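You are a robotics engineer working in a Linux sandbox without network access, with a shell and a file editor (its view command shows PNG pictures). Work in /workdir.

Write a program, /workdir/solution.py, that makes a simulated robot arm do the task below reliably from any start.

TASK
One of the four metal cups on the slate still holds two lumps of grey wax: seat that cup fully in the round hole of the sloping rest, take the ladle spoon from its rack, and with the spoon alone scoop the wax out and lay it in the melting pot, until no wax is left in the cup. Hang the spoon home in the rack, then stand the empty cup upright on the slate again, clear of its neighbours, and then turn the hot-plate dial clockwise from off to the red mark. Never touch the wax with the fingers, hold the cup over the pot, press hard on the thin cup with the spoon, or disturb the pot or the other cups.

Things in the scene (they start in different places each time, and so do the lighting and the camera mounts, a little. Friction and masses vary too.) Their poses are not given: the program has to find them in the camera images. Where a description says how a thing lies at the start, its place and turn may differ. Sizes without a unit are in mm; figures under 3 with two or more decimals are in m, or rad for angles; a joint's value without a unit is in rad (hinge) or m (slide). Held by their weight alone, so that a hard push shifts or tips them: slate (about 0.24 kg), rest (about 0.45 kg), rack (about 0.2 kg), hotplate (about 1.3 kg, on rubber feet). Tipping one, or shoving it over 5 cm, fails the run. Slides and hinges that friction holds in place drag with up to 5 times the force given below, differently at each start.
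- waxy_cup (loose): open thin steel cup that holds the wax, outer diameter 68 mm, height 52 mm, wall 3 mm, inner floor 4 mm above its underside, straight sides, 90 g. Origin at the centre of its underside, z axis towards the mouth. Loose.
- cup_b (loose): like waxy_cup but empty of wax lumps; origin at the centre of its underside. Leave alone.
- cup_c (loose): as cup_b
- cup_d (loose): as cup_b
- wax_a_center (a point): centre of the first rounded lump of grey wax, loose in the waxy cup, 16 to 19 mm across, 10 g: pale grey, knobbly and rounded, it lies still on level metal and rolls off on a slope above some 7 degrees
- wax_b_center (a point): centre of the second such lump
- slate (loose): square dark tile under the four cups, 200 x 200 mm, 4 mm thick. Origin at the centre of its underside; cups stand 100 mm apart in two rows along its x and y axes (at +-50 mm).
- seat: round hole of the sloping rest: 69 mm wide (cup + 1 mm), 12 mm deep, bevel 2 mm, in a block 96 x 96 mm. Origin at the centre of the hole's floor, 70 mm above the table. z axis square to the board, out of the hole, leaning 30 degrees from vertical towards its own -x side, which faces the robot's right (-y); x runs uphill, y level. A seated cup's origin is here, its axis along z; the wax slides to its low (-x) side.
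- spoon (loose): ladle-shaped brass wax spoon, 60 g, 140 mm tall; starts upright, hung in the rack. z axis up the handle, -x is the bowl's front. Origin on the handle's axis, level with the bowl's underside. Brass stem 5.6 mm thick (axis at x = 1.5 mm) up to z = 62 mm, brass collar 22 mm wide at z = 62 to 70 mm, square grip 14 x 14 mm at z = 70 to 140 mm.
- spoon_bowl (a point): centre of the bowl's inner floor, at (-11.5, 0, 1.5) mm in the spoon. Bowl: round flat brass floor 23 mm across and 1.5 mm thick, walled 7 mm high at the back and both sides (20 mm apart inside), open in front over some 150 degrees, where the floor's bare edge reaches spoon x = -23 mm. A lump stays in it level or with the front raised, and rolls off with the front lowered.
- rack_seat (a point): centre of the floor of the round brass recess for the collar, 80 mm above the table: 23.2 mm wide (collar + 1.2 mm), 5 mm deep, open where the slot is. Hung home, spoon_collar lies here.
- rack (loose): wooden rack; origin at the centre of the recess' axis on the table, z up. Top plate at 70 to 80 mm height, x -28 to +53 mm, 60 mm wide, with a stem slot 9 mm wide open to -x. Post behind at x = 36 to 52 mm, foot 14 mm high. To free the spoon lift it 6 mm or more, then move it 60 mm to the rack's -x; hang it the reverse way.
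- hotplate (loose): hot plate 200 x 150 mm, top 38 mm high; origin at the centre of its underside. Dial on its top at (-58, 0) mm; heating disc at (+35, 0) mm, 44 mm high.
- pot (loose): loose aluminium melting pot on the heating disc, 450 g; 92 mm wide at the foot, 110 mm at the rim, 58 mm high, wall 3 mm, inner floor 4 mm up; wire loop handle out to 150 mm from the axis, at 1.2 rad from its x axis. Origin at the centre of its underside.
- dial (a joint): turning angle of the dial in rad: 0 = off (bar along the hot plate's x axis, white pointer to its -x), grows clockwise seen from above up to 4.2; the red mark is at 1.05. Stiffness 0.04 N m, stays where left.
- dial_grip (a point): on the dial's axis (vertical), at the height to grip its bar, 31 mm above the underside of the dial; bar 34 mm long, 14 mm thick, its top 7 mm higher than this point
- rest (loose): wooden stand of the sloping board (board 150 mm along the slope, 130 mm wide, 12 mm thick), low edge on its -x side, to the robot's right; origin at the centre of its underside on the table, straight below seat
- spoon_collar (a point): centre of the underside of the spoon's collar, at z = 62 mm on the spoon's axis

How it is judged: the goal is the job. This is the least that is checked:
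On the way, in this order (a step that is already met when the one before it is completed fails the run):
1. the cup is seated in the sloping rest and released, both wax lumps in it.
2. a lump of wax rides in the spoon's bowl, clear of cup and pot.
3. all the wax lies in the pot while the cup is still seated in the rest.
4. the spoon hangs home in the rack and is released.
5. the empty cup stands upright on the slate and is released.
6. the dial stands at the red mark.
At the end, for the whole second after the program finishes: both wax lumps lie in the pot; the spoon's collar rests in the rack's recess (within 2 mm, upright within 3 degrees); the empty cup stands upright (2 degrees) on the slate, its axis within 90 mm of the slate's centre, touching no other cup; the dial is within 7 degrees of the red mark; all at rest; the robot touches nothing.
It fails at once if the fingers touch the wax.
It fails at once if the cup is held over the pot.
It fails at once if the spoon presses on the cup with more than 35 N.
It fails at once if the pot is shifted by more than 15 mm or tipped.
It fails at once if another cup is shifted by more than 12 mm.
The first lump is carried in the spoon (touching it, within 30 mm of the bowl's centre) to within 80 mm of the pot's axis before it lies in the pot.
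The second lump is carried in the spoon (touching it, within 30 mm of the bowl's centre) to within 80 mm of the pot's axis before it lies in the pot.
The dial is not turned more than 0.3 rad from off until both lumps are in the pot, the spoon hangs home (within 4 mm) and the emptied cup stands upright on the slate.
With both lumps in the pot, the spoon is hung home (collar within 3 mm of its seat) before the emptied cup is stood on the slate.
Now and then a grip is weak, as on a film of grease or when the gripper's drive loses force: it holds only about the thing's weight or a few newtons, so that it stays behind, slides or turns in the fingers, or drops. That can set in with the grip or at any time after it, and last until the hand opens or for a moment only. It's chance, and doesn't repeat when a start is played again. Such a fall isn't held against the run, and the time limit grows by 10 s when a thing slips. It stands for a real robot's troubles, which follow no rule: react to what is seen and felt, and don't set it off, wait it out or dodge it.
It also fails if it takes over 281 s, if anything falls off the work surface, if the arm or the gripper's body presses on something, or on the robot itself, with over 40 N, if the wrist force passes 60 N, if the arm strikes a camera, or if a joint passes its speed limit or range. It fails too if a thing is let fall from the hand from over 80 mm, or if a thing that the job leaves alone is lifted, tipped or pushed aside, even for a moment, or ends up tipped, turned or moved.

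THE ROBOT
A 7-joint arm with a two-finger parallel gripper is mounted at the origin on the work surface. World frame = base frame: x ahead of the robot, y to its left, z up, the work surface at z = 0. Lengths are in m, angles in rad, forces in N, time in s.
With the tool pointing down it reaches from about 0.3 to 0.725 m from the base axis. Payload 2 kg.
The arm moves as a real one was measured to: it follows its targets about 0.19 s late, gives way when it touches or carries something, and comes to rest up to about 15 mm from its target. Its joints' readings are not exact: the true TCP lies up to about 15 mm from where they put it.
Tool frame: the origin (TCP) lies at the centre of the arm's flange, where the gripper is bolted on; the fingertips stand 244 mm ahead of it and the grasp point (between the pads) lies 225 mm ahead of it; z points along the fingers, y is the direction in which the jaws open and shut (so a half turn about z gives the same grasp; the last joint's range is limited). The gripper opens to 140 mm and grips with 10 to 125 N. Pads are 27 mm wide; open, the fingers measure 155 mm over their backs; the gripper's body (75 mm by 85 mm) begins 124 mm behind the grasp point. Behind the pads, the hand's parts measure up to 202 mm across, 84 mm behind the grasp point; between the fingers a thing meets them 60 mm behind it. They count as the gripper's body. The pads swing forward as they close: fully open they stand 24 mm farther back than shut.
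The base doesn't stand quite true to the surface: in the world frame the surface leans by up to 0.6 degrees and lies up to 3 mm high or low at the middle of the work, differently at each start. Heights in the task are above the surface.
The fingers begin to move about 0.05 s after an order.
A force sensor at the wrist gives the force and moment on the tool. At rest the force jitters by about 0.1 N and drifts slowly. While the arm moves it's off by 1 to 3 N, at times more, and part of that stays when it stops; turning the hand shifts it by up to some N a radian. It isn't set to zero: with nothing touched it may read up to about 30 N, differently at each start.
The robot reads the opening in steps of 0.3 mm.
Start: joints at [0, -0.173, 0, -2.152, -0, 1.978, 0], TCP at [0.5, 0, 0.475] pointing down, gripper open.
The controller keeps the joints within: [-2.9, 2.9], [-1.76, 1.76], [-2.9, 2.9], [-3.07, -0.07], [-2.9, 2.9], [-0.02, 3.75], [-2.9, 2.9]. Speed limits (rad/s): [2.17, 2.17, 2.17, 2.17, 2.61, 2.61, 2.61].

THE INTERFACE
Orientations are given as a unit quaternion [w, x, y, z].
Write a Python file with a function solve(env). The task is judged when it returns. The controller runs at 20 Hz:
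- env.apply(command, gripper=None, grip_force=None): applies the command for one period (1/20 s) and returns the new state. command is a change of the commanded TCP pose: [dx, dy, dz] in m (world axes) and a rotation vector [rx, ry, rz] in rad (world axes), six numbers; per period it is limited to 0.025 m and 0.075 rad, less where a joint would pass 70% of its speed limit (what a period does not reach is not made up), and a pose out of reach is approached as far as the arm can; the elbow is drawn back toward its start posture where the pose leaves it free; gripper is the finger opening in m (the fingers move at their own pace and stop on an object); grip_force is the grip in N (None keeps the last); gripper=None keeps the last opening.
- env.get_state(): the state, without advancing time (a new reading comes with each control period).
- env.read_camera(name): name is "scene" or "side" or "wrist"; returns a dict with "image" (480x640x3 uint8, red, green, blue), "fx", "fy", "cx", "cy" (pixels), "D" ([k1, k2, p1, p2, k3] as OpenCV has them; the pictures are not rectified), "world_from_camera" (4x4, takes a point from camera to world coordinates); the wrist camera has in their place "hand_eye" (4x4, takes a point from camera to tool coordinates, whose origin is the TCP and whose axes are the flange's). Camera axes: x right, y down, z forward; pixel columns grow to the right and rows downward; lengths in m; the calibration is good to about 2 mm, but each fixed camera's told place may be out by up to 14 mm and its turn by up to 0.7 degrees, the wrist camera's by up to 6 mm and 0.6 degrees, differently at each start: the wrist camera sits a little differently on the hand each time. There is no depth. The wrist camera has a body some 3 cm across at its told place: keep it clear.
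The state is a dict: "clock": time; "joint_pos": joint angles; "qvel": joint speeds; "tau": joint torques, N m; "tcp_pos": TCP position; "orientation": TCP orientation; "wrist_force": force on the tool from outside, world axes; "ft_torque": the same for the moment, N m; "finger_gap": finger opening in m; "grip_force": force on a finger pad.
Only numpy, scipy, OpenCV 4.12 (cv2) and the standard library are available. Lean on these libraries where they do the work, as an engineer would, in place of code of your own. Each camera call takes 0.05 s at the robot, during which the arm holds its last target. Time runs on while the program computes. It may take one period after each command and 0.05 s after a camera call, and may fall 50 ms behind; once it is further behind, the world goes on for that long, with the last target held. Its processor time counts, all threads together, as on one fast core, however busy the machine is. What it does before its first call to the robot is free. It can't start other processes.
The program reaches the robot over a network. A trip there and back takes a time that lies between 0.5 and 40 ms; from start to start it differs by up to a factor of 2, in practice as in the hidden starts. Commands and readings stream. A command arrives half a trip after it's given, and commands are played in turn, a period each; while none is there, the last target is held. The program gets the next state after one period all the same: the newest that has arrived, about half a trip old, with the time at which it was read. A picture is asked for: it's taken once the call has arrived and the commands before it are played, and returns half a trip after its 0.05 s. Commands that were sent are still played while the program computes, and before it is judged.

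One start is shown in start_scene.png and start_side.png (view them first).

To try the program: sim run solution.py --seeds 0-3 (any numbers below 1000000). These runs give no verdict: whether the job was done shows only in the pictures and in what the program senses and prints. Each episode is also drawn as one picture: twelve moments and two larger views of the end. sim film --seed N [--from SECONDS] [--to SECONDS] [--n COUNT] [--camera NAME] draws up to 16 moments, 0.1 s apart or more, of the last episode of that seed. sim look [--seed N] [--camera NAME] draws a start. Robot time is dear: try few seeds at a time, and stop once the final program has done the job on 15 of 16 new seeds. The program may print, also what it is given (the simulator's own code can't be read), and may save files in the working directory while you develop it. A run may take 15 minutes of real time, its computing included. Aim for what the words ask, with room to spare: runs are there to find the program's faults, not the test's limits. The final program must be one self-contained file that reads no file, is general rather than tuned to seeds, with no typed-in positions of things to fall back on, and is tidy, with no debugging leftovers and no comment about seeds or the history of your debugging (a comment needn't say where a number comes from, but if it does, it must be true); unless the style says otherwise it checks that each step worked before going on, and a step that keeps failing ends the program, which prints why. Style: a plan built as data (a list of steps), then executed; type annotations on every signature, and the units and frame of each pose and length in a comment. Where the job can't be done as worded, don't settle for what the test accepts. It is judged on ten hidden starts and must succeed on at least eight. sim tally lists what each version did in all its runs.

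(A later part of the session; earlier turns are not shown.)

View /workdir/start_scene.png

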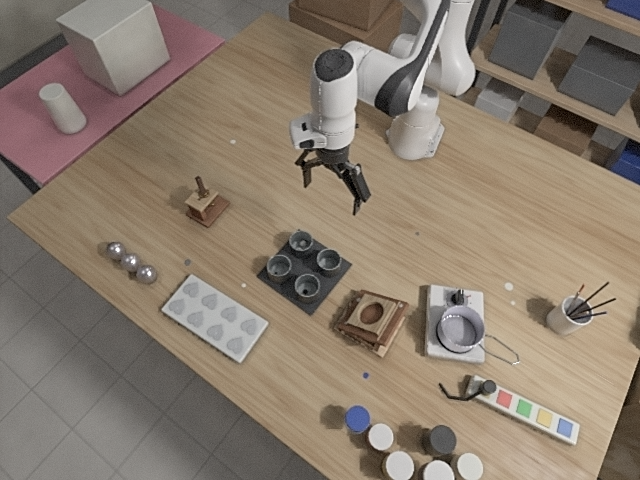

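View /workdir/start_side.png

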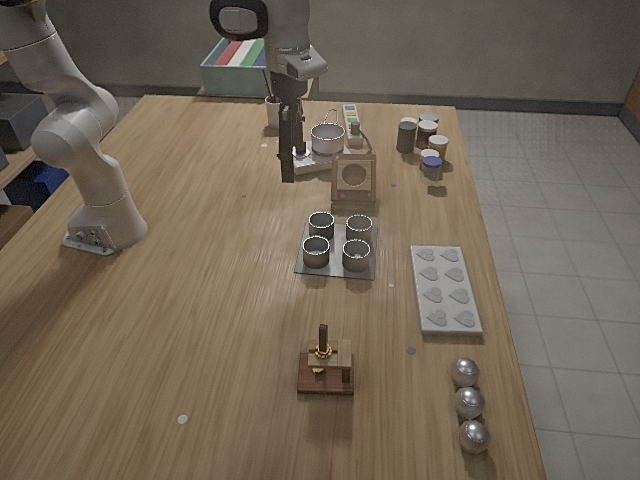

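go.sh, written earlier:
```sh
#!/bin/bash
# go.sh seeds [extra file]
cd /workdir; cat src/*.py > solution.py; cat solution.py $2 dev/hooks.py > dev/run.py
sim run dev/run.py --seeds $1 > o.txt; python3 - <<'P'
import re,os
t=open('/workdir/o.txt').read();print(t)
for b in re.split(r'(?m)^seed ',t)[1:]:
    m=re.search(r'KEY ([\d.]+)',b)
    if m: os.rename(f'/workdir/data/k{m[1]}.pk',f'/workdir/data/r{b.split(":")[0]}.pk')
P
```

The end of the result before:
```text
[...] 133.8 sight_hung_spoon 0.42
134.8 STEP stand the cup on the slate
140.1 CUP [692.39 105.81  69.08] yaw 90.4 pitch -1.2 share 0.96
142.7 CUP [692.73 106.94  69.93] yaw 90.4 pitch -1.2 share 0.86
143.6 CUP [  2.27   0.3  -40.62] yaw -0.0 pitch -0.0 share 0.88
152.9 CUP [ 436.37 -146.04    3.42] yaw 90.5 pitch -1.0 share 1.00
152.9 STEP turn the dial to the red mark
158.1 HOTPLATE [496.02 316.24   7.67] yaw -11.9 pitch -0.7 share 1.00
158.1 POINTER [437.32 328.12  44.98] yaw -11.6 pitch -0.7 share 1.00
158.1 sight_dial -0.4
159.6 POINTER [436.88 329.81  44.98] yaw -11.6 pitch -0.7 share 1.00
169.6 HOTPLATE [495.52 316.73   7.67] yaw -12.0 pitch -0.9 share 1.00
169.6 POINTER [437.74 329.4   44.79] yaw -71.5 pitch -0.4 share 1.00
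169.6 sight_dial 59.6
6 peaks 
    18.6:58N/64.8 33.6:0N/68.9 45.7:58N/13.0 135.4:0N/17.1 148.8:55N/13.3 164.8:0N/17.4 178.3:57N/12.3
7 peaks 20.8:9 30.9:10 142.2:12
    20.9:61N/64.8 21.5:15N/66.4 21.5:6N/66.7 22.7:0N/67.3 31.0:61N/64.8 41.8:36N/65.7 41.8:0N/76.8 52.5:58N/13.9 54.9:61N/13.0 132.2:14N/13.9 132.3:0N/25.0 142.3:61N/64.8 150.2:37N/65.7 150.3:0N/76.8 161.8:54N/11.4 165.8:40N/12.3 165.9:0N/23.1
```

```bash
cd /workdir && wc -l src/*.py && cat src/a_geom.py src/b_arm.py
```

```bash
cd /workdir && cat src/c_vision.py src/d_models.py
```

```bash
cd /workdir && head -c 29000 src/e_job.py
```

```bash
cd /workdir && tail -c +29001 src/e_job.py; cat dev/hooks.py dev/go.sh dev/tr.py dev/txt.py dev/ev.py
```

```text
   89 src/a_geom.py
  178 src/b_arm.py
  177 src/c_vision.py
   83 src/d_models.py
  614 src/e_job.py
 1141 total
"""Scoops two lumps of wax from a cup into the melting pot, tidies up and switches the hot plate on.

The scene camera finds the stands roughly; the wrist camera then fits edge models to them from close
by. Contacts are made by feel. The job is the list PLAN at the end of the file.

Units: m, rad, N, s, unless a comment says mm. The world frame is the robot's base frame.
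"""
from __future__ import annotations

import itertools
from dataclasses import dataclass, replace
from functools import partial
from typing import Any, Callable, Iterable, Sequence

import cv2
import numpy as np
from scipy.optimize import least_squares
from scipy.spatial.transform import Rotation

Array = np.ndarray
Pose = np.ndarray  # 4x4 rigid transform, m; from the thing's frame to the world unless said otherwise
MM = 1e-3          # m
DEG = np.pi / 180  # rad


class StepFailed(Exception):
    """A step's check did not pass; the message says why."""


class Slipped(StepFailed):
    """The thing in the hand is held too weakly, has moved in the fingers or is gone."""


def require(condition: bool, why: str) -> None:
    if not condition:
        raise StepFailed(why)


# ---------------------------------------------------------------- geometry

def shift(x: float = 0.0, y: float = 0.0, z: float = 0.0) -> Pose:
    """Translation by (x, y, z), m."""
    pose = np.eye(4)
    pose[:3, 3] = x, y, z
    return pose


def turn(x: float = 0.0, y: float = 0.0, z: float = 0.0) -> Pose:
    """Rotation by the rotation vector (x, y, z), rad."""
    pose = np.eye(4)
    pose[:3, :3] = cv2.Rodrigues(np.array([x, y, z], float))[0]
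    return pose


def inverse(pose: Pose) -> Pose:
    return np.linalg.inv(pose)


def transform(pose: Pose, points: Array | Sequence[float]) -> Array:
    """Points (..., 3), m, from the pose's own frame to its parent frame."""
    return np.asarray(points) @ pose[:3, :3].T + pose[:3, 3]


def difference(a: Pose, b: Pose) -> Array:
    """From b to a: translation (m) and rotation vector (rad), in the parent's axes."""
    return np.r_[a[:3, 3] - b[:3, 3], Rotation.from_matrix(a[:3, :3] @ b[:3, :3].T).as_rotvec()]


def displaced(pose: Pose, delta: Array) -> Pose:
    """The pose moved by delta[:3] (m) and turned about its origin by delta[3:] (rad), parent's axes."""
    moved = turn(*delta[3:]) @ pose
    moved[:3, 3] = pose[:3, 3] + delta[:3]
    return moved


def heading(pose: Pose) -> float:
    """Direction of the pose's x axis seen from above, rad from the parent's x axis."""
    return float(np.arctan2(pose[1, 0], pose[0, 0]))


def upright(position: Array | Sequence[float], yaw: float) -> Pose:
    """Pose with z up at a position (m), turned by yaw (rad)."""
    return shift(*position) @ turn(z=yaw)


def place_in(frame: Pose, pose: Pose) -> Array:
    """Origin of a pose in another frame, m."""
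    return (inverse(frame) @ pose)[:3, 3]


# ---------------------------------------------------------------- the arm

GRASP = 225 * MM  # from the TCP to the grasp point, along the tool's z
OPEN = 140 * MM   # widest finger gap
PERIOD = 0.05     # s
GRIP, FULL_GRIP = 60.0, 125.0  # N
ANY_WAY = np.eye(3)            # as soft directions: all of them
# Modified Denavit-Hartenberg parameters, base to flange: a (m), d (m), alpha (rad).
LINKS = [(0, 0.333, 0), (0, 0, -90 * DEG), (0, 0.316, 90 * DEG), (0.0825, 0, 90 * DEG),
         (-0.0825, 0.384, -90 * DEG), (0, 0, 90 * DEG), (0.088, 0.107, 90 * DEG)]
JOINT_FRICTION = np.array([0.7, 1.07, 0.6, 0.84, 0.81, 0.8, 0.34])  # N m
JOINT_STIFFNESS = np.diag([40.0, 30, 50, 25, 35, 25, 10])           # N m / rad
JOINT_DAMPING = np.diag([4.0, 6, 5, 5, 3, 2, 1])                    # N m s / rad
TOOL_STIFFNESS = np.diag([400.0, 400, 400, 15, 15, 15])             # N / m and N m / rad
TOOL_DAMPING = np.diag([37.0, 37, 37, 2, 2, 2])                     # N s / m and N m s / rad
TOOL_INERTIA = np.diag([5.0, 5, 5, 0, 0, 0])                        # kg
JOINT_STEP = 0.055  # rad per period, well under what the controller would clip


def jacobian(joints: Array) -> Array:
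    """TCP velocity (m/s, rad/s; world axes) per joint speed."""
    frame, frames = np.eye(4), []
    for (a, d, alpha), angle in zip(LINKS, joints):
        c, s, ca, sa = np.cos(angle), np.sin(angle), np.cos(alpha), np.sin(alpha)
        frame = frame @ np.array([[c, -s, 0, a], [s * ca, c * ca, -sa, -sa * d],
                                  [s * sa, c * sa, ca, ca * d], [0, 0, 0, 1]])
        frames.append(frame)
    axes, origins = np.array(frames)[:, :3, 2], np.array(frames)[:, :3, 3]
    return np.c_[np.cross(axes, origins[-1] - origins), axes].T


def tool_at(hand: Pose) -> Pose:
    """TCP pose for a hand pose. The hand frame sits at the grasp point with z back towards the wrist,
    so that it is upright when the fingers point down; x is the tool's x; the jaws move along y."""
    return hand @ shift(z=GRASP) @ np.diag([1.0, -1, -1, 1])


TOOL_TO_HAND = tool_at(np.eye(4))


class Arm:
    """Moves the hand along smooth paths, offsetting the command to make up for damping and joint friction."""

    def __init__(self, env: Any) -> None:
        self.env = env
        self.state = env.get_state()
        self.command = tool_at(self.hand)  # TCP pose the controller has been given
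        self.goals = [self.hand] * 5       # the hand poses wanted in the last periods, newest last
        self.breakaway = np.zeros(7)       # quick integral action, in units of each joint's friction
        self.load = np.zeros(7)            # slow integral action, same units
        self.gap = OPEN                    # ordered finger gap, m
        self.held = 0.0                    # width of the thing in the hand, m; 0 for none
        self.weak = False                  # the present grip has been felt to lose force
        self.wary = False                  # a weak grip interrupts the motion

    @property
    def hand(self) -> Pose:
        """Hand pose as the joints read it."""
        tool = shift(*self.state["tcp_pos"])
        tool[:3, :3] = Rotation.from_quat(self.state["orientation"], scalar_first=True).as_matrix()
        return tool @ inverse(TOOL_TO_HAND)

    @property
    def goal(self) -> Pose:
        return self.goals[-1]

    def step(self, goal: Pose, soft: Array | None = None) -> None:
        """One period towards a hand pose. Errors along the soft directions (rows of unit vectors, world
        axes) are not fought, so that contact can guide the hand."""
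        self.goals = self.goals[1:] + [goal]
        tools, hand = [tool_at(pose) for pose in self.goals], self.hand
        then, _, before, velocity = (difference(b, a) / PERIOD for a, b in zip(tools, tools[1:]))
        jac = jacobian(self.state["joint_pos"])
        to_joints = np.linalg.pinv(jac)
        # The arm answers some two periods late, so it is compared with the goal of that time.
        error = difference(tools[1], tool_at(hand)) + 0.15 * (then - jac @ self.state["qvel"])
        if soft is not None:
            error[:3] -= soft.T @ soft @ (error[:3] - np.cross(error[3:], GRASP * hand[:3, 2]))
        error = to_joints @ error
        heading_for = np.clip(error / 0.0028 + to_joints @ velocity / 0.011, -1, 1)
        urge = np.clip(error / 0.0017, -1, 1) * PERIOD
        self.breakaway *= np.where(self.breakaway * heading_for < 0, 1 - 0.7 * np.abs(heading_for), 1)
        self.breakaway = np.clip(self.breakaway + 1.1 * urge, -1, 1)
        self.load = np.clip(self.load + 0.15 * urge, -1, 1)
        torque = (JOINT_FRICTION * (0.55 * heading_for + self.breakaway + self.load)
                  + 0.95 * (JOINT_DAMPING @ to_joints + jac.T @ TOOL_DAMPING) @ velocity
                  + jac.T @ TOOL_INERTIA @ (velocity - before) / PERIOD)
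        lead = np.linalg.solve(JOINT_STIFFNESS + jac.T @ TOOL_STIFFNESS @ jac, torque)
        delta = difference(displaced(tools[-1], jac @ (lead + 0.22 * np.clip(error, -0.01, 0.01))), self.command)
        delta /= max(1, np.linalg.norm(delta[:3]) / 0.024, np.linalg.norm(delta[3:]) / 0.07,
                     np.abs(to_joints @ delta).max() / JOINT_STEP)
        self.command = displaced(self.command, delta)
        self.state = self.env.apply(delta, self.gap, FULL_GRIP if self.weak else GRIP)
        if self.held:
            self.feel_grip()

    def feel_grip(self) -> None:
        if self.state["finger_gap"] < self.held - 9 * MM:
            self.held = 0.0
            raise Slipped("the fingers have lost their load")
        self.weak |= self.state["grip_force"] < 0.4 * GRIP
        if self.weak and self.wary:
            raise Slipped("the grip has lost its force")

    def follow(self, path: Callable[[float], Pose], duration: float, soft: Array | None = None,
               give: Callable[[Array], Array] | None = None) -> None:
        """Runs along hand poses path(0) to path(1) in duration (s), starting and ending gently. give turns
        the wrist force (N, world) into a velocity (m/s, world) with which the path is shifted."""
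        count, aside = max(int(np.ceil(duration / PERIOD)), 1), np.zeros(3)
        for u in np.arange(1, count + 1) / count:
            if give is not None:
                aside += give(self.state["wrist_force"]) * PERIOD
            self.step(shift(*aside) @ path(u * u * (3 - 2 * u)), soft)

    def move(self, goal: Pose, speed: float = 0.2, spin: float = 0.65, soft: Array | None = None) -> None:
        """Straight to a hand pose at a mean speed (m/s) and spin (rad/s)."""
        start, delta = self.goal, difference(goal, self.goal)
        duration = 0.4 + max(np.linalg.norm(delta[:3]) / speed, np.linalg.norm(delta[3:]) / spin)
        self.follow(lambda u: displaced(start, u * delta), duration, soft)

    def settle(self, within: float = 0.7 * MM, patience: float = 2.0) -> None:
        """Waits, at most patience (s), until the hand stays within a distance (m) of its goal."""
        calm = 0
        for _ in range(round(patience / PERIOD)):
            self.step(self.goal)
            error = difference(self.hand, self.goal)
            calm = calm + 1 if max(np.linalg.norm(error[:3]), 0.1 * np.linalg.norm(error[3:])) < within else 0
            if calm == 4:
                return

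    def pause(self, duration: float, soft: Array | None = None) -> Array:
        """Holds for duration (s); returns the mean wrist force (N, world axes)."""
        forces = []
        for _ in range(round(duration / PERIOD)):
            self.step(self.goal, soft)
            forces.append(self.state["wrist_force"])
        return np.mean(forces, 0)

    def relax(self) -> None:
        """Makes the place where the hand is its goal."""
        self.goals = [self.hand] * 5
        self.breakaway[:] = 0

    def press(self, way: Array, limit: float, zero: Array, speed: float = 0.012, soft: Array | None = None) -> bool:
        """Moves by way (m, world) at a speed (m/s) until the force against it passes limit (N) above the
        wrist reading zero (N, world). Returns whether it did."""
        start, length, felt = self.goal, np.linalg.norm(way), [0.0]
        for travelled in np.arange(speed * PERIOD, length + 4 * speed * PERIOD, speed * PERIOD):
            self.step(shift(*(way * min(travelled / length, 1))) @ start, soft)
            felt.append((zero - self.state["wrist_force"]) @ way / length)
            if min(felt[-2:]) > limit:
                return True
        return False

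    def fingers(self, gap: float) -> float:
        """Orders a finger gap (m); returns the gap at which the fingers stop."""
        self.gap, gaps = gap, []
        while len(gaps) < 6 or (np.ptp(gaps[-4:]) > 0.4 * MM and len(gaps) < 60):
            self.step(self.goal, ANY_WAY)
            gaps.append(self.state["finger_gap"])
        return gaps[-1]

    def grasp(self, width: float) -> None:
        """Closes on a thing of a width (m); slowly, because the pads push forward as they close."""
        for self.gap in np.arange(width + 8 * MM, width - 8 * MM, -1.2 * MM):
            self.step(self.goal, ANY_WAY)
        gap = self.fingers(max(width - 14 * MM, 0.0))
        require(-6 * MM < gap - width < 3 * MM, f"the fingers closed to {gap / MM:.0f} mm, not {width / MM:.0f} mm")
        self.relax()
        self.held, self.wary = width, True

    def release(self, gap: float) -> None:
        """Lets go, opening to a gap (m)."""
        self.held, self.weak, self.wary = 0.0, False, False
        self.relax()
        self.fingers(gap)
```

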